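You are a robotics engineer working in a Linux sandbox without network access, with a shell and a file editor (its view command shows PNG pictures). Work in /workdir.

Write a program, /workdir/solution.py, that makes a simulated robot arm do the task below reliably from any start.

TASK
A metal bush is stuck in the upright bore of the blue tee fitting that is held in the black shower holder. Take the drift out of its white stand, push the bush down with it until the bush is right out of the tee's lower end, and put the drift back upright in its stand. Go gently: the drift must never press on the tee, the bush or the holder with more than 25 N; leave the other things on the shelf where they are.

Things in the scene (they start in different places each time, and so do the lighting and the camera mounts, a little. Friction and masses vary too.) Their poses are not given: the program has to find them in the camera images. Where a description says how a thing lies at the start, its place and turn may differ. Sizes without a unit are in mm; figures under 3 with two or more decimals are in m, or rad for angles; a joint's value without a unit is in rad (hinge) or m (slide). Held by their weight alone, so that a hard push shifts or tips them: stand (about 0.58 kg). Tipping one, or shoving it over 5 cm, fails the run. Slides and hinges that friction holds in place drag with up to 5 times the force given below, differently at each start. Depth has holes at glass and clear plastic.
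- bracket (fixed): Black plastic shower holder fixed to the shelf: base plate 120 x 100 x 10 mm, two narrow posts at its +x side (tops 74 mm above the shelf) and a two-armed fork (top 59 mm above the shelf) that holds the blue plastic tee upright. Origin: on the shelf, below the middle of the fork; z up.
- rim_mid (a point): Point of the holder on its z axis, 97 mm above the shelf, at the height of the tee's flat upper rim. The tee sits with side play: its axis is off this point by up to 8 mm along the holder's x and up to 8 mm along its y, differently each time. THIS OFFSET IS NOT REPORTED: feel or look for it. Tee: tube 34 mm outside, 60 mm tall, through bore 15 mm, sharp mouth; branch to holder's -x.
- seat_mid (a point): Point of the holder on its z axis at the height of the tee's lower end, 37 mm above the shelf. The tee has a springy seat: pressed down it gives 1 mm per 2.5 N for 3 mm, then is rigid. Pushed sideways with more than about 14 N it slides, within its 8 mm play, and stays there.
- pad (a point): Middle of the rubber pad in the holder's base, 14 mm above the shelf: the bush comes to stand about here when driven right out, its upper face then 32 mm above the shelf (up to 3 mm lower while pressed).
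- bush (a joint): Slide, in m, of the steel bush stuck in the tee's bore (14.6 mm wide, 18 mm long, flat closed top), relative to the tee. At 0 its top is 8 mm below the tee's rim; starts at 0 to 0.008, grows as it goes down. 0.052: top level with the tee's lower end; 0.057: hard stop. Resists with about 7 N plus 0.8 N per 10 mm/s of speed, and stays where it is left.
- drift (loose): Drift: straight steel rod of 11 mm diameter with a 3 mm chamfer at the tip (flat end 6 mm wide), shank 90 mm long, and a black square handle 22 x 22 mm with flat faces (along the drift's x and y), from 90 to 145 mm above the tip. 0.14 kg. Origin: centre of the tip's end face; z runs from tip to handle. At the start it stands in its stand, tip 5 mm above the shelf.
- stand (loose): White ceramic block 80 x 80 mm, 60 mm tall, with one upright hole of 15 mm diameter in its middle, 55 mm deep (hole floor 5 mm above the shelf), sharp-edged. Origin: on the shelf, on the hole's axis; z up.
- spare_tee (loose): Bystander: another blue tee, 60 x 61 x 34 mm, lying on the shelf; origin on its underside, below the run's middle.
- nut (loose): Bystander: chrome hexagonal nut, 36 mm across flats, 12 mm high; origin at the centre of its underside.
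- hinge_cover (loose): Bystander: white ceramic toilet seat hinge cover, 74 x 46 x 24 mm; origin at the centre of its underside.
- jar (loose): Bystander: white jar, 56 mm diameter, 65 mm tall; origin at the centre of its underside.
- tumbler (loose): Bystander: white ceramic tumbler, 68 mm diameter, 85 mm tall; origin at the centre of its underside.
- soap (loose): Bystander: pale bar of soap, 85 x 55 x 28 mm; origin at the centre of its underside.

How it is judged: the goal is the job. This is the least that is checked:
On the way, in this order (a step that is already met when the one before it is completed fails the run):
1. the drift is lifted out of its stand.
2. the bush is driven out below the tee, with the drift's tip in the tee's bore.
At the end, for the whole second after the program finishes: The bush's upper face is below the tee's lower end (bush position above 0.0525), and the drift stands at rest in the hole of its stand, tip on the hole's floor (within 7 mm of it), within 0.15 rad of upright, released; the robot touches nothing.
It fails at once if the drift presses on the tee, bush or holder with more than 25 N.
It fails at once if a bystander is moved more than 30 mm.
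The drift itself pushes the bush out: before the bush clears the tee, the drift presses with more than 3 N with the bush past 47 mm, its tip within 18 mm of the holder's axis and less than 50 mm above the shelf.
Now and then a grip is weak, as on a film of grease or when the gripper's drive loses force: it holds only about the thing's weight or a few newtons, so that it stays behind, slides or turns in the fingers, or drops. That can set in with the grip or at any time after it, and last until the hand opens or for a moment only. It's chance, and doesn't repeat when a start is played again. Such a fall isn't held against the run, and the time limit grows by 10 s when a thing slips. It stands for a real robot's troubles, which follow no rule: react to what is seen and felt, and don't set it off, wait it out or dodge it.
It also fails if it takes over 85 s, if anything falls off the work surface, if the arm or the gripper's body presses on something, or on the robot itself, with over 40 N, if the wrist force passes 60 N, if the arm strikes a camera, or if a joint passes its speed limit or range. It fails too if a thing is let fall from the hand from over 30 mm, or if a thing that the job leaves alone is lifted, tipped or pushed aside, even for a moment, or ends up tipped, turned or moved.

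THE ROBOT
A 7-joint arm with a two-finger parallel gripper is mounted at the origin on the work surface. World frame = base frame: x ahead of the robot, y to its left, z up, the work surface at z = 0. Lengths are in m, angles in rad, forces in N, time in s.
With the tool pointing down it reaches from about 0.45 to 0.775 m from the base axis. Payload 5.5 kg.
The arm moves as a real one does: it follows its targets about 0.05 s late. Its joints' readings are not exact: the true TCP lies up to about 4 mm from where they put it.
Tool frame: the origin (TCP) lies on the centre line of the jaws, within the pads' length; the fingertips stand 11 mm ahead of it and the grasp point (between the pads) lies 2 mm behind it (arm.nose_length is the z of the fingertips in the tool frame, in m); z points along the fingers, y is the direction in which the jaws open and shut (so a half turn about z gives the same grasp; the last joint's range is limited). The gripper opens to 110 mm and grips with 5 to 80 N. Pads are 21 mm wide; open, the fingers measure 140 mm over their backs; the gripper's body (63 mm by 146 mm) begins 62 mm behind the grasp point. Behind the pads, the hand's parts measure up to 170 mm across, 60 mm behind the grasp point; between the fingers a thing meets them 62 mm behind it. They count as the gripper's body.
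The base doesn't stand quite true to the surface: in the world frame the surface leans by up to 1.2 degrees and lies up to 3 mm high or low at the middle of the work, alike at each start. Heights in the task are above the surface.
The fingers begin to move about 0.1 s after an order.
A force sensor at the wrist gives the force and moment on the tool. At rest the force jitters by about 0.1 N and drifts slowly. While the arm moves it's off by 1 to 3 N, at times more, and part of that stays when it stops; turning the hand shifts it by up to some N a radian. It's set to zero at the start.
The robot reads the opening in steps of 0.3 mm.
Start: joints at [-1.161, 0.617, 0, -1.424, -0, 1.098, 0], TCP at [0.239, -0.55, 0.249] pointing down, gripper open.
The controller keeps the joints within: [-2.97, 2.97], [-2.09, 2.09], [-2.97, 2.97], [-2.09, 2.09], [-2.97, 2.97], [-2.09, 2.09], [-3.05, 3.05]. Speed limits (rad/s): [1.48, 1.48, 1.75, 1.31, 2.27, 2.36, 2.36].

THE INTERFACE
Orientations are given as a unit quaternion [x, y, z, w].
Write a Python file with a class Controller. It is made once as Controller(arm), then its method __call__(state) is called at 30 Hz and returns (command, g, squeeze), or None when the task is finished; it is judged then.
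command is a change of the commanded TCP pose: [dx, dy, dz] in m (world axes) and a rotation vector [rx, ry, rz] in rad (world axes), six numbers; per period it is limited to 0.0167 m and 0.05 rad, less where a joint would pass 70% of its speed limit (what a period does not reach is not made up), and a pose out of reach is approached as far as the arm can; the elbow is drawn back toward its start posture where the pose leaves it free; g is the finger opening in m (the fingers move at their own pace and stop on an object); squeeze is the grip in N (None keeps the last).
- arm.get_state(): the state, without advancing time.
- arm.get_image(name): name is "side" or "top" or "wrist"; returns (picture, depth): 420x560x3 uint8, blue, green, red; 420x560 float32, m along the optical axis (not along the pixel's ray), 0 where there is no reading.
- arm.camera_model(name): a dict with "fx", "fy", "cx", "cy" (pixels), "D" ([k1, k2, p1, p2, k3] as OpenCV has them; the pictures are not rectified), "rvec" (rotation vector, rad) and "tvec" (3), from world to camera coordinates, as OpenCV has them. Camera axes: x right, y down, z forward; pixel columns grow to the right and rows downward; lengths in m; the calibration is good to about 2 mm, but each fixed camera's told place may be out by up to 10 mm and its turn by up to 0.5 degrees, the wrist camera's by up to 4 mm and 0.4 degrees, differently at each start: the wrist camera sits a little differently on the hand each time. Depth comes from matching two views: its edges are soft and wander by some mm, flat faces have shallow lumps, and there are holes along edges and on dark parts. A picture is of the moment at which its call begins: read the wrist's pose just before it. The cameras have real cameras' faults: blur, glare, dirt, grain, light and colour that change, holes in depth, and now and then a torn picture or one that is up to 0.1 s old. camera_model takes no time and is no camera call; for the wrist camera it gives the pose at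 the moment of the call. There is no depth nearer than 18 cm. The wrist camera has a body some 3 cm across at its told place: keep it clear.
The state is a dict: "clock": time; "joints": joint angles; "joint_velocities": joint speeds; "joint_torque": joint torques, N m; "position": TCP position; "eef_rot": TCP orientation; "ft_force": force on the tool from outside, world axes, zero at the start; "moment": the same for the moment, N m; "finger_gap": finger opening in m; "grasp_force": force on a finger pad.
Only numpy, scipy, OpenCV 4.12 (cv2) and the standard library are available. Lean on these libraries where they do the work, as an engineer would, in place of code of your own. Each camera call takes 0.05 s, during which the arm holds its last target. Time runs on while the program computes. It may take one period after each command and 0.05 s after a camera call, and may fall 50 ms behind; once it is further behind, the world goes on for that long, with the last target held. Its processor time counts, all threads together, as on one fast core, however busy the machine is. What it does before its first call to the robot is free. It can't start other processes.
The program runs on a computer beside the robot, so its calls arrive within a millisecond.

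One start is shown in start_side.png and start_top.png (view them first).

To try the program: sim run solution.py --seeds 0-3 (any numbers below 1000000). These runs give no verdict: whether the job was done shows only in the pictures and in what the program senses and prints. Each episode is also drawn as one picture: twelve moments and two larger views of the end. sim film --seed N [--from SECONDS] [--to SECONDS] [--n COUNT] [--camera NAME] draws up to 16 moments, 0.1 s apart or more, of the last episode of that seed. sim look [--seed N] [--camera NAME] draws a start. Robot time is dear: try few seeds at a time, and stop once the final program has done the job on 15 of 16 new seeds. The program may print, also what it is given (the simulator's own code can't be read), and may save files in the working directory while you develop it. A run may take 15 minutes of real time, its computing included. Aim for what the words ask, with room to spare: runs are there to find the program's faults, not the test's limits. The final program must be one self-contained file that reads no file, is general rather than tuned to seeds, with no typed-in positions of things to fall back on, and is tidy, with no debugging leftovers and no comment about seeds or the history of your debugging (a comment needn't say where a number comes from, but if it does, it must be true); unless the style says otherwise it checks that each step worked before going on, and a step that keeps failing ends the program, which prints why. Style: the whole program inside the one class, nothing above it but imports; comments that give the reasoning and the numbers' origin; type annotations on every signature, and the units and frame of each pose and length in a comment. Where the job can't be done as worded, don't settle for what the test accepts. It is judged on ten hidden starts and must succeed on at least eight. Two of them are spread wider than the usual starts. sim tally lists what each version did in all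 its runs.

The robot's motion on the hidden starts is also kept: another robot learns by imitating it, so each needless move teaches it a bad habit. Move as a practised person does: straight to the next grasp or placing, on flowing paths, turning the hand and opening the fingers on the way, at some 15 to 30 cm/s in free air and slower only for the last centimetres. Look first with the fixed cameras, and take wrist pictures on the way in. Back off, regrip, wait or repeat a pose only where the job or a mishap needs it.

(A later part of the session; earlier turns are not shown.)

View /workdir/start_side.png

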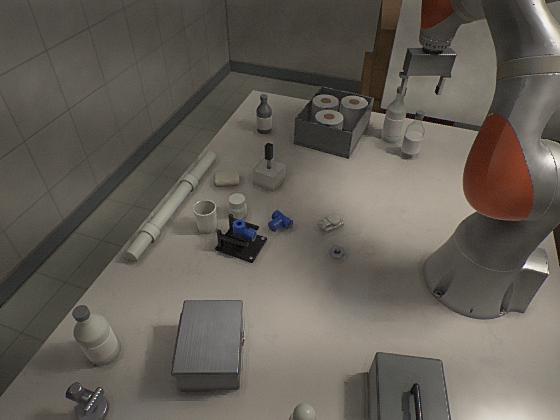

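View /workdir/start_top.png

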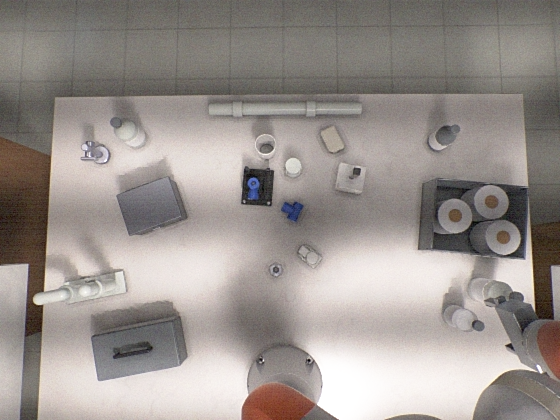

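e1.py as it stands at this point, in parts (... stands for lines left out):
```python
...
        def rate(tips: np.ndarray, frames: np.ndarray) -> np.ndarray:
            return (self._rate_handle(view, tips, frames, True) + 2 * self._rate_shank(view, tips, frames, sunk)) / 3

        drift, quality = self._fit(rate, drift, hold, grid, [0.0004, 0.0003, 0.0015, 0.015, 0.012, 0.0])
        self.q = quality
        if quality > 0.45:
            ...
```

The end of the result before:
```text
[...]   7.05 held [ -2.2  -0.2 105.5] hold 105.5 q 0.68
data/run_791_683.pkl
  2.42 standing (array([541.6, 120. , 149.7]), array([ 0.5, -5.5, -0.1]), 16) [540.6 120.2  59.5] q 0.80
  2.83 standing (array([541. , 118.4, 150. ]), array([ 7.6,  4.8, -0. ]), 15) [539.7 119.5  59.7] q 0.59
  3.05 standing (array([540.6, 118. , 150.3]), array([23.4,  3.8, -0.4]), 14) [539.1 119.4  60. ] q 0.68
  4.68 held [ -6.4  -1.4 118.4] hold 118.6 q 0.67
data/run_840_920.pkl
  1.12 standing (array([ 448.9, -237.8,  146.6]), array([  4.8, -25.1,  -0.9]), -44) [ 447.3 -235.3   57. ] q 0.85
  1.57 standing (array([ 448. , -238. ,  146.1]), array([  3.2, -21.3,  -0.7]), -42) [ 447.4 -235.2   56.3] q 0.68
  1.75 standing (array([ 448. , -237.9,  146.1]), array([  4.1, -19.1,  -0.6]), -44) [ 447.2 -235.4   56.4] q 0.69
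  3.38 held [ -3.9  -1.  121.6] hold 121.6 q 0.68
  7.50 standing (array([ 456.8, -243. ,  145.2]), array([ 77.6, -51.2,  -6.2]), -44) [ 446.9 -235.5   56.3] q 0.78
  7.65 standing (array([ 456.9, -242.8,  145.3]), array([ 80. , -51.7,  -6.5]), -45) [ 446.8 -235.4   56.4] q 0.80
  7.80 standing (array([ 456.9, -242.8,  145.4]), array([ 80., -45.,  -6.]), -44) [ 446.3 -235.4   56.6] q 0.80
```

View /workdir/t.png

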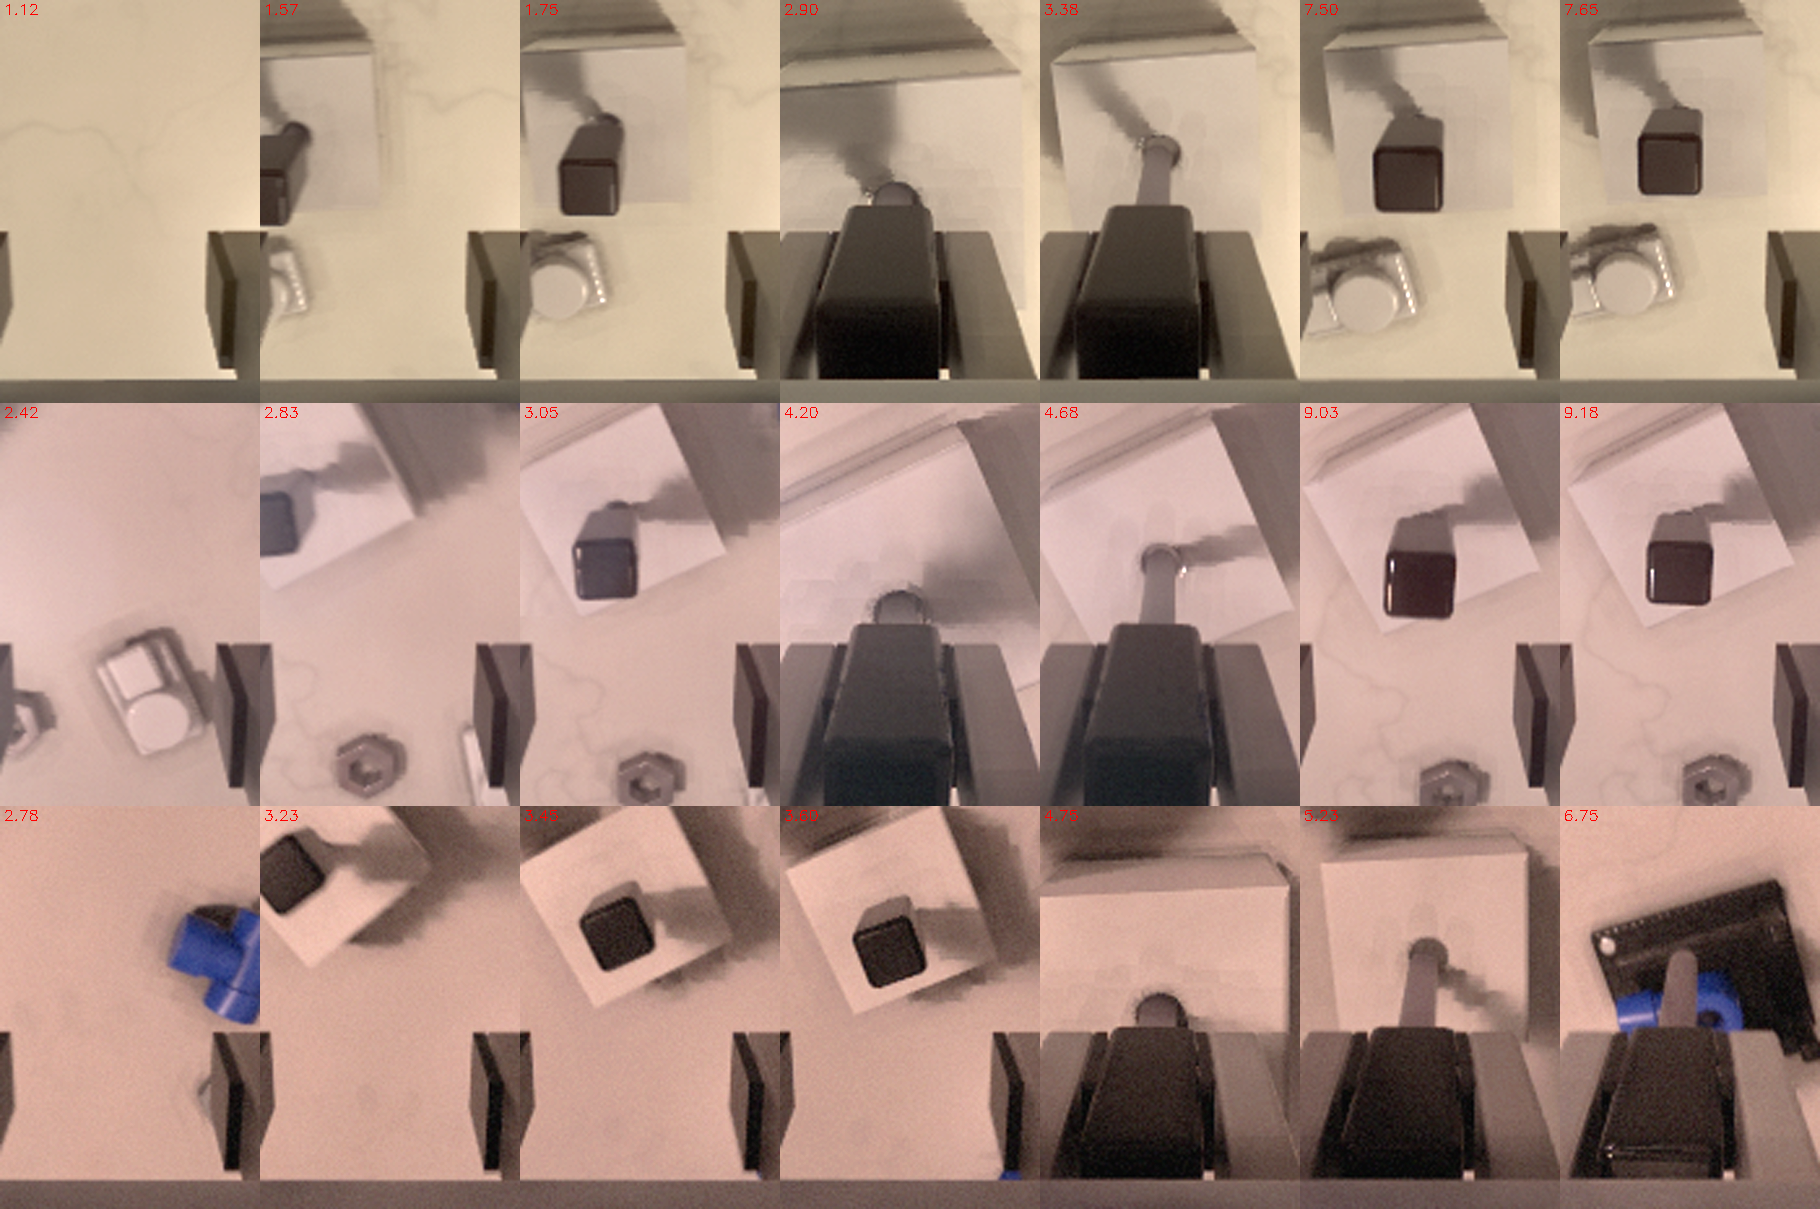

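```bash
cd /workdir; cat > e4.py <<'E'
from ed import *
s=open('solution.py').read()
i=s.index("    # ---------------------------------------------------------------- the job");j=s.index("    # ---------------------------------------------------------------- motion")
s=s[:i]+'''    # ---------------------------------------------------------------- the job

    def _job(self) -> Steps:
        self.target = np.array(self.state["position"])
        self.attitude = Rotation.from_quat(self.state["eef_rot"])
        self._survey()
        self._calibrate_mount()
        seat: Optional[np.ndarray] = self.hole  # mouth of the hole the drift stands in; None once it has fallen
        for _ in range(self.TRIES + 1):
            try:
                if seat is None:
                    yield from self._pick_up_fallen()
                else:
                    yield from self._take(seat)
                    yield from self._draw_out(seat)
                    if not self.driven:
                        yield from self._drive_bush()
                        yield from self._draw_out(self.bore)
                yield from self._enter("the stand's hole", self.hole, self._find_hole)
                yield from self._set_down(self.hole, 0.10)
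                yield from self._let_go()
            except self.Dropped:
                print("The drift is not in the fingers; looking for it.")
            seat = yield from self._locate()
            if self.driven and seat is self.hole:
                print("Done: the bush is out and the drift is back in its stand.")
                return
        raise self.Failure("the drift keeps slipping from the fingers")

    def _take(self, seat: np.ndarray) -> Steps:
        """Flies to the drift that stands in the hole at `seat` (m), looking on the way in, and grips it."""
        drift = self._standing_in(seat)

        def hover() -> tuple[np.ndarray, Rotation]:
            return drift.at(self.DRIFT_LENGTH) + self.LOOK_OVER * self.up, drift.turn * self.IN_LINE

        def sight(view: Controller.View) -> Optional[np.ndarray]:
            nonlocal drift
            found = self._find_standing(view, drift, seat)
            if found is None:
                return None
            drift = found
            return drift.at(self.DRIFT_LENGTH)

        yield from self._home_in("the drift's handle", hover, sight, [0.15, 0.04, 0.012])
        yield from self._grip_standing(drift)

    def _grip_standing(self, drift: Pose) -> Steps:
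        """Slides the open fingers down the handle, in line with the world pose `drift`, and grips."""
        grip, attitude = drift.at(self.HOLD), drift.turn * self.IN_LINE
        for _ in self._within(5.0, "the hand cannot reach the handle"):
            offset = self.target - grip
            if np.linalg.norm(offset) < 0.0025:  # the rest is covered before the fingers arrive
                break
            # The fingertips stay above the handle until they are sure to pass it.
            miss = np.linalg.norm(np.cross(offset, drift.axis)) + 0.03 * self._angle_to(attitude)
            wait = 0.060 if miss > 0.010 and offset @ drift.axis > 0.045 else 0.0
            yield self._steer(grip + wait * drift.axis, attitude, 0.20, drift.axis)
        self.tare = np.median(self.loads, axis=0)
        yield from self._close(grip, attitude)
        self._note_grip(drift)

    def _draw_out(self, seat: np.ndarray) -> Steps:
        """Lifts the drift out of the hole at `seat` (m); if the grip fails, sets it down and grips anew."""
        for _ in range(self.TRIES):
            if self._firm() and abs(self._hold() - self.HOLD) < 2 * self.SLIP:
                above, attitude, hold = self.target + 0.20 * self.up, self.attitude, self._hold()
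                for _ in self._within(4.0, "the drift does not come out"):
                    if self._depth(seat) < -0.010 or not self._firm():
                        break
                    yield self._steer(above, attitude, 0.18)
                if self._firm():
                    self._track_held(self._look("wrist"), seat)
                    if abs(self._hold() - hold) < self.SLIP:
                        return
            print("The drift slips in the fingers; setting it down for a new grip.")
            while np.linalg.norm(self.velocity) > 0.01:  # braking would be mistaken for the floor
                yield self._feed(seat, 0.0, False)
            yield from self._set_down(seat, self.PUSH_SPEED)
            yield from self._open()
            turn = self.attitude * self.held.turn
            yield from self._grip_standing(self.Pose(seat - self._floor(seat) * self.up, turn))
        raise self.Failure("the grip on the drift keeps failing")

    def _carry_to(self, name: str, mouth: np.ndarray, find: Finder) -> Steps:
        """Carries the drift, upright, to above a hole and corrects `mouth` (m) in place by `find`."""

        def hover() -> tuple[np.ndarray, Rotation]:
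            self._check_grip()
            tip = self._tip()
            # No sideways travel before the tip is about to rise past the tallest thing, the tee.
            spot = mouth if self._height(tip) > self.RIM_HEIGHT - 0.010 else tip
            return self._upright_at(spot + (self.CARRY_HEIGHT - self._height(spot)) * self.up)

        def sight(view: Controller.View) -> Optional[np.ndarray]:
            self._track_held(view, mouth)
            found = find(view, mouth)
            if found is not None:
                mouth[:] = found
            return found

        yield from self._home_in(name, hover, sight, [0.04, 0.012])

    def _enter(self, name: str, mouth: np.ndarray, find: Finder) -> Steps:
        """Brings the tip 4 mm into the hole at `mouth` (m); if it lands beside it, lifts it and looks again."""
        for _ in range(self.TRIES):
            yield from self._carry_to(name, mouth, find)
            for _ in self._within(4.0, f"the drift cannot be lined up with {name}"):
                depth = self._depth(mouth)
                if depth > -0.003:
                    break
                off = np.linalg.norm(self._flat(self._tip() - mouth))
                room = max(0.0, -depth - 0.007)
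                speed = min(self._braking(room) + self.ENTRY_SPEED, 0.15)
                yield self._feed(mouth, 0.0 if off > 0.001 + 0.5 * room else speed, False)
            self.tare = np.median(list(self.loads)[-5:], axis=0)
            for _ in self._within(2.0, f"the drift does not go down into {name}"):
                if self._push() > 4.0:
                    break
                if self._depth(mouth) > 0.004:
                    return
                yield self._feed(mouth, self.ENTRY_SPEED, True)
            print(f"The tip missed {name}; looking again.")
            yield self._recoil(0.001)
        raise self.Failure(f"the tip keeps missing {name}")

    def _drive_bush(self) -> Steps:
        """Pushes the bush down until its hard stop is felt."""
        yield from self._enter("the tee's bore", self.bore, self._find_bore)
        recent: deque[float] = deque(maxlen=5)  # N: the push less its part from speed
        drag = 0.0  # N: the highest steady value of that, the bush's friction
        slow_from = self.STOP_DEPTH - 0.004  # m of depth; the margin covers the errors of sight
        touched, jams, slips = False, 0, 0
        for _ in self._within(30.0, "the bush does not reach its stop"):
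            speed = -self.velocity @ self.up
            depth, push = self._depth(self.bore) - self.LAG * speed, self._push()
            recent.append(push - self.BUSH_DAMPING * speed)
            drag = max(drag, float(np.median(recent)))
            if not touched and push > 3.0:
                # The drift may have slid lower since the last picture, but from first touch the stop is
                # at least 49 mm of travel and 3 mm of seat away; 1.5 mm are used up or kept in hand.
                touched, slow_from = True, min(slow_from, depth - push / self.SEAT_STIFFNESS + 0.0505)
            room = slow_from - depth
            if push > self.FORCE_CAP or (room < 0.002 and recent[-1] > drag + 3.0):
                yield self._recoil(0.001)
                if room < 0.002 and depth > self.OUT_DEPTH or slow_from < self.OUT_DEPTH - 0.006 and room < 0:
                    break
                jams += 1
                if jams == self.TRIES:
                    raise self.Failure("the bush does not give way to the force allowed")
            # Past 21 mm the tip is surely on the bush, so a slack push means that the handle slides.
            slack = len(recent) == recent.maxlen and max(recent) < max(2.0, 0.6 * drag)
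            if slack and depth > 0.021 and slips < 2:
                print("The drift slips in the fingers; gripping it anew.")
                slips += 1
                yield from self._renew_grip()
                recent.clear()
                recent.append(drag)
            fastest = np.clip((self.FORCE_CAP - 3.0 - drag) / self.BUSH_DAMPING, self.CREEP_SPEED, self.PUSH_SPEED)
            yield self._feed(self.bore, min(fastest / (1 + jams), self.CREEP_SPEED + 6.0 * max(room, 0.0)), True)
        self.driven = True
        if abs(depth - self.STOP_DEPTH) > 0.003:  # the stop's depth is known: the rest was slide in the fingers
            self.held.tip += (depth - self.STOP_DEPTH) * self.held.axis

    def _set_down(self, seat: np.ndarray, speed: float) -> Steps:
        """Lowers the drift at up to `speed` (m/s) until the floor of the hole at `seat` (m) is felt."""
        self.squeeze = self.LIGHT_SQUEEZE
        for _ in self._within(10.0, "the drift does not go down into the hole"):
            depth = self._depth(seat)
            room = self._floor(seat) - 0.002 - depth
            # The force reading is good to 3 N at speed and to 1 N when slow.
            if self._push() > (4.0 if np.linalg.norm(self.velocity) < 0.035 else 8.0) or room < -0.005:
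                break
            fastest = speed if depth > 0.003 else self.ENTRY_SPEED
            yield self._feed(seat, min(fastest, 0.010 + 6.0 * max(room, 0.0)), True)
        yield self._recoil(0.0)

    def _let_go(self) -> Steps:
        """Opens the fingers and draws them back along the tool's axis until they are clear of the handle."""
        yield from self._open()
        place, attitude, back = self.target.copy(), self.attitude, self.attitude.apply([0.0, 0.0, -1.0])
        for _ in self._within(3.0, "the hand cannot leave the handle"):
            if (self.target - place) @ back > 0.055:
                return
            yield self._steer(place + 0.11 * back, attitude, 0.22, back)

    def _locate(self) -> Steps:
        """Looks at the hole where the drift was last; returns its mouth (m) if the drift stands there, else None."""
        self.gap = self.OPEN_GAP
        for seat in (self.hole, self.bore):
            if np.linalg.norm(self._flat(self.last_tip - seat)) < 0.030:
                expected = self._standing_in(seat)
                over, attitude = expected.at(self.DRIFT_LENGTH + self.LOOK_OVER), self._pointing_down()
                yield from self._move(over, attitude, 0.006)
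                for _ in range(self.TRIES):
                    drift = self._find_standing(self._look("wrist"), expected, seat)
                    if drift is not None and abs((drift.tip - expected.tip) @ self.up) < 0.007:
                        return seat
                    yield self._steer(over, attitude, 0.05)
        return None

    # ---------------------------------------------------------------- fingers

    def _open(self) -> Steps:
        """Opens the fingers where they are."""
        self.gap = self.OPEN_GAP
        place, attitude = self.target.copy(), self.attitude
        for _ in self._within(2.0, "the fingers do not open"):
            if self.state["finger_gap"] > 2 * self.HANDLE_HALF + 0.010:
                return
            yield self._steer(place, attitude, 0.05)

    def _close(self, grip: np.ndarray, attitude: Rotation) -> Steps:
        """Shuts the fingers with the TCP at `grip` (m) and checks that they have met the handle."""
        self.gap, self.squeeze = 0.0, self.SQUEEZE
        self.last_tip = grip
        steady = 0
        for _ in range(30):
            yield self._steer(grip, attitude, 0.05)
            on_handle = abs(self.state["finger_gap"] - 2 * self.HANDLE_HALF) < 0.004
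            steady = steady + 1 if on_handle and self.state["grasp_force"] > 2.0 else 0
            if steady >= (2 if self._firm() else 6):
                return
        raise self.Dropped

    def _renew_grip(self) -> Steps:
        """Opens and shuts the fingers at once, before the drift, resting on the bush, has time to lean."""
        yield self._recoil(0.0)
        place, attitude = self.target.copy(), self.attitude
        yield from self._open()
        yield from self._close(place, attitude)

    def _firm(self) -> bool:
        """Whether the pads press about as hard as ordered; they read within 2 N of it when all is well."""
        return self.state["grasp_force"] > 0.7 * self.SQUEEZE

    def _check_grip(self) -> None:
        """Raises Dropped when the fingers have shut past the shank's width."""
        if self.state["finger_gap"] < 1.5 * self.SHANK_RADIUS:
            raise self.Dropped
        self.last_tip = self._tip()

    # ---------------------------------------------------------------- a fallen drift

    def _pick_up_fallen(self) -> Steps:
        """Gets a fallen drift into the fingers and upright, for the stand.

        The hand cannot lie level so near the shelf, so it takes the drift leaning 45 degrees back and
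        stands it up by leaning 45 degrees the other way. That needs room, and a direction that suits
        the arm; so the drift is first lifted from where it fell and laid on a clear spot.
        """
        drift, obstacles = yield from self._search_shelf()
        grip, attitude = self._plan_pick(drift, obstacles)
        back = attitude.apply([0.0, 0.0, -1.0])
        self.gap = self.NARROW_GAP
        yield from self._move(grip + 0.13 * back, attitude, 0.002)
        yield from self._move(grip + 0.015 * back, attitude, 0.004, 0.12, back)
        if (yield from self._touch_down(grip, attitude)) > 0.006:
            raise self.Failure("something is in the way of the fallen drift's handle")
        grip = self.target.copy()
        yield from self._close(grip, attitude)
        self.held = self._to_tool(drift, grip, attitude)
        yield from self._move(grip + 0.16 * self.up, attitude, 0.02)

        laid = self._plan_lay(obstacles)
        attitude = laid.turn * self.held.turn.inv()
        place = laid.tip - attitude.apply(self.held.tip)
        yield from self._move(place + 0.16 * self.up, attitude, 0.004)
        yield from self._move(place + 0.015 * self.up, attitude, 0.004, 0.15)
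        yield from self._touch_down(place - 0.008 * self.up, attitude)
        laid.tip = self._tip()
        yield from self._open()
        grip, attitude = self._side_grip(laid, self.HOLD + 0.010, np.pi / 4)
        yield from self._move(grip, attitude, 0.001, 0.05)
        yield from self._close(grip, attitude)
        self.held = self._to_tool(laid, grip, attitude)
        yield from self._move(grip + 0.16 * self.up, attitude, 0.02)
        yield from self._move(*self._upright_at(grip + self.CARRY_HEIGHT * self.up), 0.01)

    def _search_shelf(self) -> Steps:
        """Looks round where the drift was lost; returns its world pose and the points (m) of all else."""
        outward = self._unit(self._flat(self.last_tip))
        sideways = np.cross(self.up, outward)
        below = self.last_tip - self._height(self.last_tip) * self.up
        # From 30 cm up one picture takes in 40 cm to each side, but the hand hides what is nearer the base.
        for shift in (-0.04 * outward, -0.14 * outward, 0.15 * sideways, -0.15 * sideways):
            spot = self._within_reach(below + shift) + 0.30 * self.up
            yield from self._move(spot, self._facing(spot) * self.IN_LINE, 0.002)
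            drift = self._find_lying(self._look("wrist"))
            if drift is None:
                continue
            # A closer look confirms it, and that it has come to rest.
            spot = self._within_reach(drift.at(0.100) - 0.03 * outward) + 0.18 * self.up
            yield from self._move(spot, self._facing(spot) * self.IN_LINE, 0.001)
            for _ in range(self.TRIES):
                view = self._look("wrist")
                found = self._find_lying(view)
                if found is not None and np.linalg.norm(found.at(self.HOLD) - drift.at(self.HOLD)) < 0.003:
                    points = view.cloud[::2, ::2][self._height(view.cloud[::2, ::2]) > 0.007]
                    local = found.turn.inv().apply(points - found.tip)
                    own = (np.hypot(local[:, 0], local[:, 1]) < 0.020) & (abs(local[:, 2] - 0.073) < 0.080)
                    return found, points[~own]
                drift = found or drift
                yield self._steer(spot, self.attitude, 0.05)
        raise self.Failure("the fallen drift is nowhere to be seen")

    def _plan_pick(self, drift: Pose, obstacles: np.ndarray) -> tuple[np.ndarray, Rotation]:
        """The TCP pose (m, world) on a fallen drift that has most room; turns `drift` if the camera must face aft."""
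        options = []
        for hold, lean, half_turns in product((0.115, 0.103, 0.130), np.linspace(-1.2, 1.2, 13), (0, 1)):
            grip, attitude = self._side_grip(drift, hold, lean)
            attitude = attitude * Rotation.from_euler("z", np.pi * half_turns)
            tilt = np.arccos(attitude.apply([0.0, 0.0, -1.0]) @ self.up)
            twist = (attitude * (self._facing(grip) * self.IN_LINE).inv()).magnitude()
            if tilt < 0.7 and abs(lean) < 0.9 and twist < 2.0:
                blocked = self._count_in_hand(obstacles, grip, attitude)
                options.append((blocked + 5 * tilt + 2 * abs(lean) + twist + 100 * abs(hold - 0.115), blocked, grip, attitude))
        if not options or min(options, key=lambda option: option[0])[1] > 10:
            raise self.Failure("the fallen drift lies where the hand cannot get at it")
        return min(options, key=lambda option: option[0])[2:]

    def _plan_lay(self, obstacles: np.ndarray) -> Pose:
        """The nearest world pose, level and across the line from the base, with room for the drift and the hand."""
        points = np.vstack([obstacles, self.clutter])
        best, least = None, np.inf
        for radius, bearing in product(np.arange(0.46, 0.69, 0.03), np.arange(-0.75, 0.76, 0.05)):
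            spot = radius * np.array([np.cos(bearing), np.sin(bearing), 0.0])
            spot += (self.HANDLE_HALF - self._height(spot)) * self.up
            near = points[np.hypot(*(points - spot)[:, :2].T) < 0.30]
            for side in (1, -1):
                axis = side * np.cross(self.up, self._unit(self._flat(spot)))
                turn = Rotation.from_matrix(np.c_[self.up, np.cross(axis, self.up), axis])
                # The same faces must stay on the pads, with the hand above and its camera toward the tip.
                if (turn * self.held.turn.inv()).apply([-1.0, 0.0, 0.0]) @ axis > 0:
                    pass
                drift = self.Pose(spot - (self.HOLD + 0.010) * axis, turn)
                local = turn.inv().apply(near - drift.tip)
                blocked = np.sum((abs(local[:, 1]) < 0.050) & (abs(local[:, 2] - 0.073) < 0.095))
                blocked += sum(self._count_in_hand(near, *self._side_grip(drift, self.HOLD + 0.010, lean), 0.015)
                               for lean in (0.0, np.pi / 4))
                cost = np.linalg.norm(spot - self.target) + 0.1 * self._angle_to(turn * self.held.turn.inv())
                if blocked < 3 and cost < least:
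                    best, least = drift, cost
        if best is None:
            raise self.Failure("there is no clear spot on which to turn the fallen drift")
        return best

    def _side_grip(self, drift: Pose, hold: float, lean: float) -> tuple[np.ndarray, Rotation]:
        """TCP pose (m, world) `hold` m from the tip of a drift that lies x up, leaning back by `lean` (rad).

        The camera is on the tip's side. The TCP is 8 mm above the axis, so the pads' corners clear the shelf.
        """
        grip = drift.at(hold) + drift.turn.apply([0.008, 0.0, 0.0])
        return grip, drift.turn * Rotation.from_euler("y", -np.pi / 2 - lean)

    def _count_in_hand(self, points: np.ndarray, tcp: np.ndarray, attitude: Rotation, margin: float = 0.003) -> int:
        """How many world points (m) the hand, opened narrowly, sweeps within `margin` (m) on its way to a pose."""
        x, y, z = attitude.inv().apply(points - tcp).T
        fingers = (abs(x) < self.PAD_HALF + margin) & (abs(y) < self.NARROW_GAP / 2 + 0.015 + margin) & (z < 0.011)
        body = (abs(x) < 0.032 + margin) & (abs(y) < 0.085 + margin) & (z < -0.060 + margin)
        wrist = (np.hypot(x, y) < 0.090 + margin) & (z < -0.110 + margin)  # takes in the camera
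        return int(np.sum(fingers | body | wrist))

    def _touch_down(self, position: np.ndarray, attitude: Rotation) -> Steps:
        """Creeps to the TCP `position` (m), stopping at a touch; returns the distance (m) that was left."""
        for _ in range(5):
            yield self._steer(position, attitude, 0.015)
        self.tare = np.median(list(self.loads)[-3:], axis=0)
        for _ in self._within(4.0, "the hand cannot get down to the shelf"):
            left = float(np.linalg.norm(position - self.target))
            if left < 0.001 or self._push() > 4.0:
                break
            yield self._steer(position, attitude, 0.015)
        yield self._recoil(0.0)
        return left

'''+s[j:]
s=sub(s,'_move','''
    def _move(self, position: np.ndarray, attitude: Rotation, tolerance: float, speed: float = CRUISE,
              axis: Optional[np.ndarray] = None) -> Steps:
        """Moves the TCP to within `tolerance` (m) of `position` (m), turning it to `attitude`."""
        for _ in self._within(10.0, "the arm cannot reach its goal"):
            if np.linalg.norm(position - self.target) < tolerance and self._angle_to(attitude) < 10 * tolerance:
                return
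            if self.gap == 0.0:
                self._check_grip()
            yield self._steer(position, attitude, speed, axis)
''')
# the old copy of _check_grip in the geometry section
s=rep(s,'''    def _check_grip(self) -> None:
        if self.state["finger_gap"] < 1.5 * self.SHANK_RADIUS:
            raise self.Dropped

''','')
s=s.replace("self.gap, self.SQUEEZE\n","self.gap, self.squeeze\n")
s=sub(s,'_grasp_attitude','''
    def _facing(self, point: np.ndarray) -> Rotation:
        """Axes with z up and x away from the base at `point` (m): the last joint is in mid range there."""
        return self._level() * Rotation.from_euler("z", np.arctan2(point[1], point[0]))

    def _pointing_down(self) -> Rotation:
        """The nearest tool orientation with the fingers square to the shelf."""
        return self._swing(self.attitude.apply([0.0, 0.0, -1.0]), self.up) * self.attitude

    def _within_reach(self, point: np.ndarray) -> np.ndarray:
        """`point` (m, world) moved along its radius into the arm's reach."""
        radius = np.hypot(*point[:2])
        return np.r_[point[:2] * np.clip(radius, self.INNER_REACH, 0.72) / radius, point[2]]
''')
s=sub(s,'_standing_in','''
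    def _standing_in(self, seat: np.ndarray) -> Pose:
        """World pose of an upright drift in the hole at `seat` (m), turned to spare the last joint a move."""
        twist = (self._facing(self.target).inv() * self._pointing_down() * self.IN_LINE).as_rotvec()[2]
        # 1 rad, an eighth of a turn to meet the faces and the swing to the other hole stay within its range.
        turn = self._facing(seat) * Rotation.from_euler("z", np.clip(twist, -1.0, 1.0))
        return self.Pose(seat - self._floor(seat) * self.up, turn)
''')
s=rep(s,'''    SQUEEZE = 50.0  # N: twice the greatest push allowed
''','''    NARROW_GAP = 0.036  # m, for a handle that lies among other things
    SQUEEZE = 50.0  # N: twice the greatest push allowed
    LIGHT_SQUEEZE = 15.0  # N: lets the handle slide if it meets a floor sooner than expected
    LOOK_OVER = 0.075  # m of TCP above the handle's top: keeps that beyond the 18 cm without depth
    IN_LINE = Rotation.from_euler("y", np.pi)  # the tool in the drift frame, pads on two faces of the handle
''')
s=rep(s,'''    PALM_HOLD =''','''    BUSH_DAMPING = 80.0  # N per m/s
    SEAT_STIFFNESS = 2500.0  # N per m
    PALM_HOLD =''')
s=rep(s,'''        self.gap = self.OPEN_GAP  # m, commanded
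''','''        self.gap = self.OPEN_GAP  # m, commanded
        self.squeeze = self.SQUEEZE  # N, commanded
''')
s=rep(s,'''        self.driven = False ''','''        self.last_tip = np.zeros(3)  # m: where the drift was last known to be in the fingers
        self.clutter = np.zeros((0, 3))  # m: points of the things on the shelf at the start
        self.driven = False ''')
s=rep(s,'''                self.hole = top + (self''','''                points = views[0].cloud[::2, ::2].reshape(-1, 3)
                rise = points @ np.r_[-planes[0][:2], 1.0] - planes[0][2]
                self.clutter = points[(rise > 0.009) & (rise < 0.30)]  # above the noise, below the arm
                self.hole = top + (self''')
s=sub(s,'_note_grip','''
    def _find_lying(self, view: View) -> Optional[Pose]:
        """World pose of a fallen drift, flat or propped on something, with its x axis upward."""
        height = self._height(view.cloud)
        dark = (view.grey < 0.6) & (abs(view.blue) < 0.15) & (height > 0.014) & (height < 0.12)
        dark = cv2.erode((dark & self._in_reach(view.cloud)).astype(np.uint8), np.ones((5, 5))) > 0
        # One dark point per 6 mm cell may be on the handle's middle; try it with each heading and slope.
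        points = view.cloud[dark].astype(float)
        points = points[np.unique(np.round(points[:, :2] / 0.006), axis=0, return_index=True)[1]]
        if len(points) == 0:
            return None
        middle = (self.SHANK_LENGTH + self.DRIFT_LENGTH) / 2
        centres = points - self.HANDLE_HALF * self.up
        tip_down = np.arcsin(np.clip((self._height(centres) - self.SHANK_RADIUS) / middle, 0.0, 1.0))
        slopes = np.c_[tip_down, np.tile([0.0, -0.25, -0.5, -0.75], (len(points), 1))]
        index, heading, slope = np.indices((len(points), 72, slopes.shape[1])).reshape(3, -1)
        angles = np.c_[heading * np.pi / 36, -np.pi / 2 + slopes[index, slope]]
        frames = (self._level() * Rotation.from_euler("ZY", angles)).as_matrix()
        tips = centres[index] - middle * frames[:, :, 2]
        image = self._silhouette(view, height < 0.008)

        def solid(tips: np.ndarray, frames: np.ndarray) -> np.ndarray:
            # Along the top of the drift the depth must be the drift's, and beside the shank it must not.
            local = np.array([[self.HANDLE_HALF, 0, z] for z in (0.097, 0.110, 0.125, 0.138)]
                             + [[self.SHANK_RADIUS, y, z] for y in (0, 0.013, -0.013) for z in (0.01, 0.03, 0.05, 0.07)])
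            probes = tips[:, None] + local @ frames.transpose(0, 2, 1)
            chunks = np.array_split(probes, len(probes) // 30000 + 1)  # cv2.remap's limit of rows
            match = np.vstack([view.agreement(chunk, 0.004) for chunk in chunks])
            return match[:, :8].mean(axis=1) - 0.8 * match[:, 8:].mean(axis=1)

        def rate(tips: np.ndarray, frames: np.ndarray) -> np.ndarray:
            shank = self._rate_shank(view, tips, frames, self.shelf * self.up - self.up)
            return (self._rate_handle(view, image, tips, frames, False) + shank + solid(tips, frames)) / 3

        likely = np.argsort(solid(tips, frames))[-600:]
        likely = likely[np.argsort(rate(tips[likely], frames[likely]))[-3:]]
        rolls = np.array(list(product([0], [0], [-0.004, 0, 0.004], [0], [0], np.linspace(-0.6, 0.6, 7))))
        fits = [self._fit(rate, self.Pose(tips[i], Rotation.from_matrix(frames[i])), middle, rolls,
                          [0.002, 0.002, 0.003, 0.04, 0.05, 0.1], 12) for i in likely]
        drift, quality = max(fits, key=lambda fit: fit[1])
        return drift if quality > 0.45 else None

    def _note_grip(self, drift: Pose) -> None:
        """Records how the drift, last seen at the world pose `drift`, sits in the fingers just shut.

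        It may have leaned further since, and to the camera a lean across the pads looks like a slide along
        them. Now, before it can have slid, the handle's lower edge gives the lean; later it gives the slide.
        """
        view = self._look("wrist")
        grid = np.array(list(product([0], [0], [0], [0], np.linspace(-0.11, 0.11, 45), [0])))

        def rate(tips: np.ndarray, frames: np.ndarray) -> np.ndarray:
            return self._rate_handle(view, view.grey, tips, frames, True)

        drift, _ = self._fit(rate, drift, self.STAND_DEPTH / 2, grid, [0.0, 0.0, 0.0, 0.0, 0.004, 0.0], 3)
        self.held = self._to_tool(drift, view.tcp, view.hand)
        self.held.tip[1] -= self.held.at(self._hold())[1]  # the fingers centre it
''')
s=rep(s,"grid: np.ndarray, spread: list[float]) -> tuple[Pose","grid: np.ndarray, spread: list[float], rounds: int = 6) -> tuple[Pose")
s=rep(s,"start + changes)), spread, 6)","start + changes)), spread, rounds)")
s=rep(s,"def _rate_handle(self, view: View, tips: np.ndarray, frames: np.ndarray, gripped: bool) -> np.ndarray:","def _rate_handle(self, view: View, image: np.ndarray, tips: np.ndarray, frames: np.ndarray,\n                     gripped: bool) -> np.ndarray:")
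s=rep(s,"view.contrast(view.grey, points + self.HANDLE_ROUNDING","view.contrast(image, points + self.HANDLE_ROUNDING")
s=rep(s,"return (self._rate_handle(view, tips, frames, True) + 2 * self._rate_shank(view, tips, frames, mouth)) / 3","handle = self._rate_handle(view, view.grey, tips, frames, True)\n            return (handle + 2 * self._rate_shank(view, tips, frames, mouth)) / 3")
s=rep(s,'''
        def rate(tips: np.ndarray, frames: np.ndarray) -> np.ndarray:
            return self._rate_handle(view, tips, frames, False)
''','''        image = self._silhouette(view, ~((view.cloud - seat) @ self.up > 0.012))

        def rate(tips: np.ndarray, frames: np.ndarray) -> np.ndarray:
            return self._rate_handle(view, image, tips, frames, False)
''')
s=rep(s,'''    def _rate_handle(''','''    @staticmethod
    def _silhouette(view: View, behind: np.ndarray) -> np.ndarray:
        """Brightness, raised at the pixels `behind`, so that the handle stands out on the black holder too."""
        return view.grey + 0.2 * cv2.GaussianBlur(behind.astype(np.float32), (0, 0), 1.0)

    def _rate_handle(''')
s=rep(s,'''        # Bright steel can be lighter or darker than what lies behind it.
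        edges = sum(np.tanh(np.abs(view.contrast(view.grey, points + self.SHANK_RADIUS * out, out)) / 0.2)
                    for out in (sideways, -sideways)).mean(axis=1) / 2
        front = points + self.SHANK_RADIUS * np.cross(axes, sideways)
        error = view.sample(view.depth, front, cv2.INTER_NEAREST) - (front - view.eye) @ view.axes[2]
        rating = (edges + np.mean(1 / (1 + (error / 0.005) ** 2), axis=1)) / 2
''','''        front = np.cross(axes, sideways)

        def edge(at: np.ndarray, across: np.ndarray) -> np.ndarray:
            # Bright steel can be lighter or darker than what lies behind it, or just less blue.
            change = np.hypot(view.contrast(view.grey, at, across), view.contrast(view.blue, at, across))
            return np.tanh(change / 0.2).mean(axis=1)

        rating = sum(edge(points + self.SHANK_RADIUS * out, out)
                     + view.agreement(points + self.SHANK_RADIUS * (0.9 * front + 0.44 * out), 0.005).mean(axis=1)
                     for out in (sideways, -sideways)) / 4
''')
s=rep(s,'''        end = np.tanh(np.abs(view.contrast(view.grey, tips[:, None] + reach * out, out)) / 0.2)[:, 0]
        return np.where(sunk > 0, rating, 0.8 * rating + 0.2 * end)''','''        return np.where(sunk > 0, rating, 0.8 * rating + 0.2 * edge(tips[:, None] + reach * out, out))''')
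s=rep(s,'''    # (picture, guess''','''        def agreement(self, points: np.ndarray, tolerance: float) -> np.ndarray:
            """1 where the depth shows a surface at the world points (m), falling to half at `tolerance` (m)."""
            error = self.sample(self.depth, points, cv2.INTER_NEAREST) - (points - self.eye) @ self.axes[2]
            return 1 / (1 + (error / tolerance) ** 2)

    # (picture, guess''')
s=rep(s,'''        free = float(self._depth(mouth) < 0)  # in a hole the wall keeps it from swinging
''','')
s=rep(s,"np.unique(free * np.linspace(-0.15, 0.15, 13))","np.linspace(-0.15, 0.15, 13)")
s=rep(s,"0.015 * free, 0.012 * free","0.015, 0.012")
open('solution.py','w').write(s.rstrip()+'\n')
E
python3 e4.py
cat > t9.py <<'E'
from off import *
import sys
class D(C):
    def _fit(s,*a):
        r=super()._fit(*a);s.q=r[1];return r
for f in sorted(glob.glob('data/run_*')):
    log,pics,ev,info=pickle.load(open(f,'rb'));c=D(Arm());c.__dict__.update(info);print(f)
    T=lambda k:[float(e.split()[0]) for e in ev if k in e]
    st=T('standing');he=T(' held');d=None
    for p in pics[3:]:
        t=p[1]['clock']
        if not p[0].startswith('wrist'):continue
        v=load(c,p);c.target=v.tcp;c.attitude=v.hand;t0=time.time()
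        if p[1]['finger_gap']>.03:
            seat=c.hole if np.linalg.norm((v.tcp-c.hole)[:2])<np.linalg.norm((v.tcp-c.bore)[:2]) or t<4 else c.bore;c.driven=True
            r=c._find_standing(v,c._standing_in(seat),seat);d=r or d;new=True
            if seat is c.bore:print('  S %.2f'%t,r and(r.at(.145)*1e3,round(np.degrees(r.turn.as_euler('zyx')[0]))),'%.2f %.3f'%(c.q,time.time()-t0))
        elif new:
            new=False;q=np.array([(d.turn*Rotation.from_euler('z',k*np.pi/2)*c.IN_LINE*v.hand.inv()).magnitude() for k in range(4)]).argmin();d.turn=d.turn*Rotation.from_euler('z',q*np.pi/2)
            c._note_grip(d);print('  G %.2f'%t,c.held.tip*1e3,c.held.at(.106)*1e3,'%.2f'%c.q,end='\n    ')
        elif c._depth(c.bore)<0 or np.linalg.norm((v.tcp-c.bore)[:2])>.03:
            M=c.hole if np.linalg.norm((v.tcp-c.hole)[:2])<np.linalg.norm((v.tcp-c.bore)[:2]) else c.bore
            c._track_held(v,M);print(c.held.tip*1e3,'%.2f'%c.q,end=' ')
    print()
E
OMP_NUM_THREADS=1 python3 t9.py
```

```text
data/run_020_648.pkl
  G 3.70 [  0.2  -0.3 106.4] [-1.5 -0.   0.5] 0.60
    [ -1.5  -0.7 106.2] 0.71 [ -1.6  -0.6 106. ] 0.75 [ -1.8  -0.5 106.1] 0.78 [ -1.5  -0.5 105.7] 0.73 [ -1.6  -0.5 106. ] 0.78 [ -1.7  -0.5 106.1] 0.85 
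data/run_101_004.pkl
  G 4.77 [  0.4  -0.2 106.5] [-2.3 -0.   0.5] 0.50
    [ -1.4  -1.3 105.8] 0.62 [ -2.4  -0.2 106.2] 0.71 [ -1.5  -0.3 105.7] 0.75 [ -2.5  -0.8 106. ] 0.62 [ -2.4  -0.7 106. ] 0.67 [ -2.3  -0.7 106.4] 0.65 
data/run_184_621.pkl
  G 3.40 [  0.8  -0.3 106.5] [-1.  -0.   0.5] 0.67
    [ -1.1  -0.6 106.3] 0.69 [ -1.4  -0.4 106.2] 0.76 [ -1.5  -1.2 106.1] 0.74 [ -1.1  -0.6 106.4] 0.78 [ -1.3  -0.4 106.2] 0.74 [ -1.   -0.  106.3] 0.84 [ -1.1  -0.2 106.4] 0.84 
data/run_274_014.pkl
  G 3.68 [  0.4   0.  106.5] [-1.9  0.   0.5] 0.36
    [ -2.   -0.2 105.9] 0.58 [ -2.2   0.  105.6] 0.67 [ -2.2   0.4 105.6] 0.79 [ -2.1   0.3 105.6] 0.65 [ -2.    0.5 105.9] 0.61 [ -2.1   0.5 105.9] 0.54 
data/run_512_927.pkl
  G 4.75 [  0.6  -0.4 106.5] [ 0.1 -0.   0.5] 0.52
    [ -0.4  -2.1 105.2] 0.74 [ -0.5  -2.1 105.4] 0.72 [ -0.9  -1.9 105.1] 0.72   S 16.00 (array([ 524.4, -159.4,  173. ]), 62) 0.49 0.024
  S 16.15 (array([ 523.4, -163.4,  172.7]), 61) 0.49 0.028
  S 16.30 (array([ 523.2, -163.7,  172.5]), 61) 0.52 0.024
  G 18.08 [  4.2  -0.4 106.3] [-8.5 -0.   1.1] 0.35
    [ 1.   0.8 81.6] 0.52 [ 0.6  0.9 82.2] 0.63 [-6.6  1.  87.5] 0.66 
data/run_707_557.pkl
  G 3.10 [ -1.1  -0.2 106.5] [ 2.7 -0.   0.5] 0.72
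    [ -2.1  -0.2 106.3] 0.74 [ -2.2  -0.2 106.3] 0.71 [ -1.9  -0.5 106.3] 0.74 [ -2.1  -0.2 106.4] 0.79 [ -2.1  -0.4 106.3] 0.75 [ -1.9  -0.2 106.3] 0.84 [ -2.1  -0.2 106.3] 0.84 
data/run_791_683.pkl
  G 4.20 [  1.1   0.1 106.4] [-4.2  0.   0.6] 0.51
    [ -3.6  -0.4 104.9] 0.70   G 10.48 [  0.4   0.  106.4] [0.1 0.  0.4] 0.58
    [  0.4   0.  106.4] 0.26   S 12.73 None 0.86 0.003
  S 12.82 None 0.86 0.003
  S 12.90 None 0.86 0.003
  S 12.98 None 0.86 0.003

data/run_840_920.pkl
  G 2.90 [  2.   -0.3 106.4] [-6.4 -0.   0.7] 0.43
    [ -1.5  -0.7 105.5] 0.67   G 8.95 [  0.6  -0.  106.4] [-1.1 -0.   0.4] 0.46
    [  0.1   0.3 106.3] 0.71 [ -0.3   0.2 106.2] 0.69 [ -0.4   0.2 106.1] 0.70 [  0.1   0.1 105.8] 0.62 [ -0.3   0.1 106.3] 0.79 [ -0.2   0.4 106.3] 0.82 [ -0.2   0.3 106.4] 0.84
```

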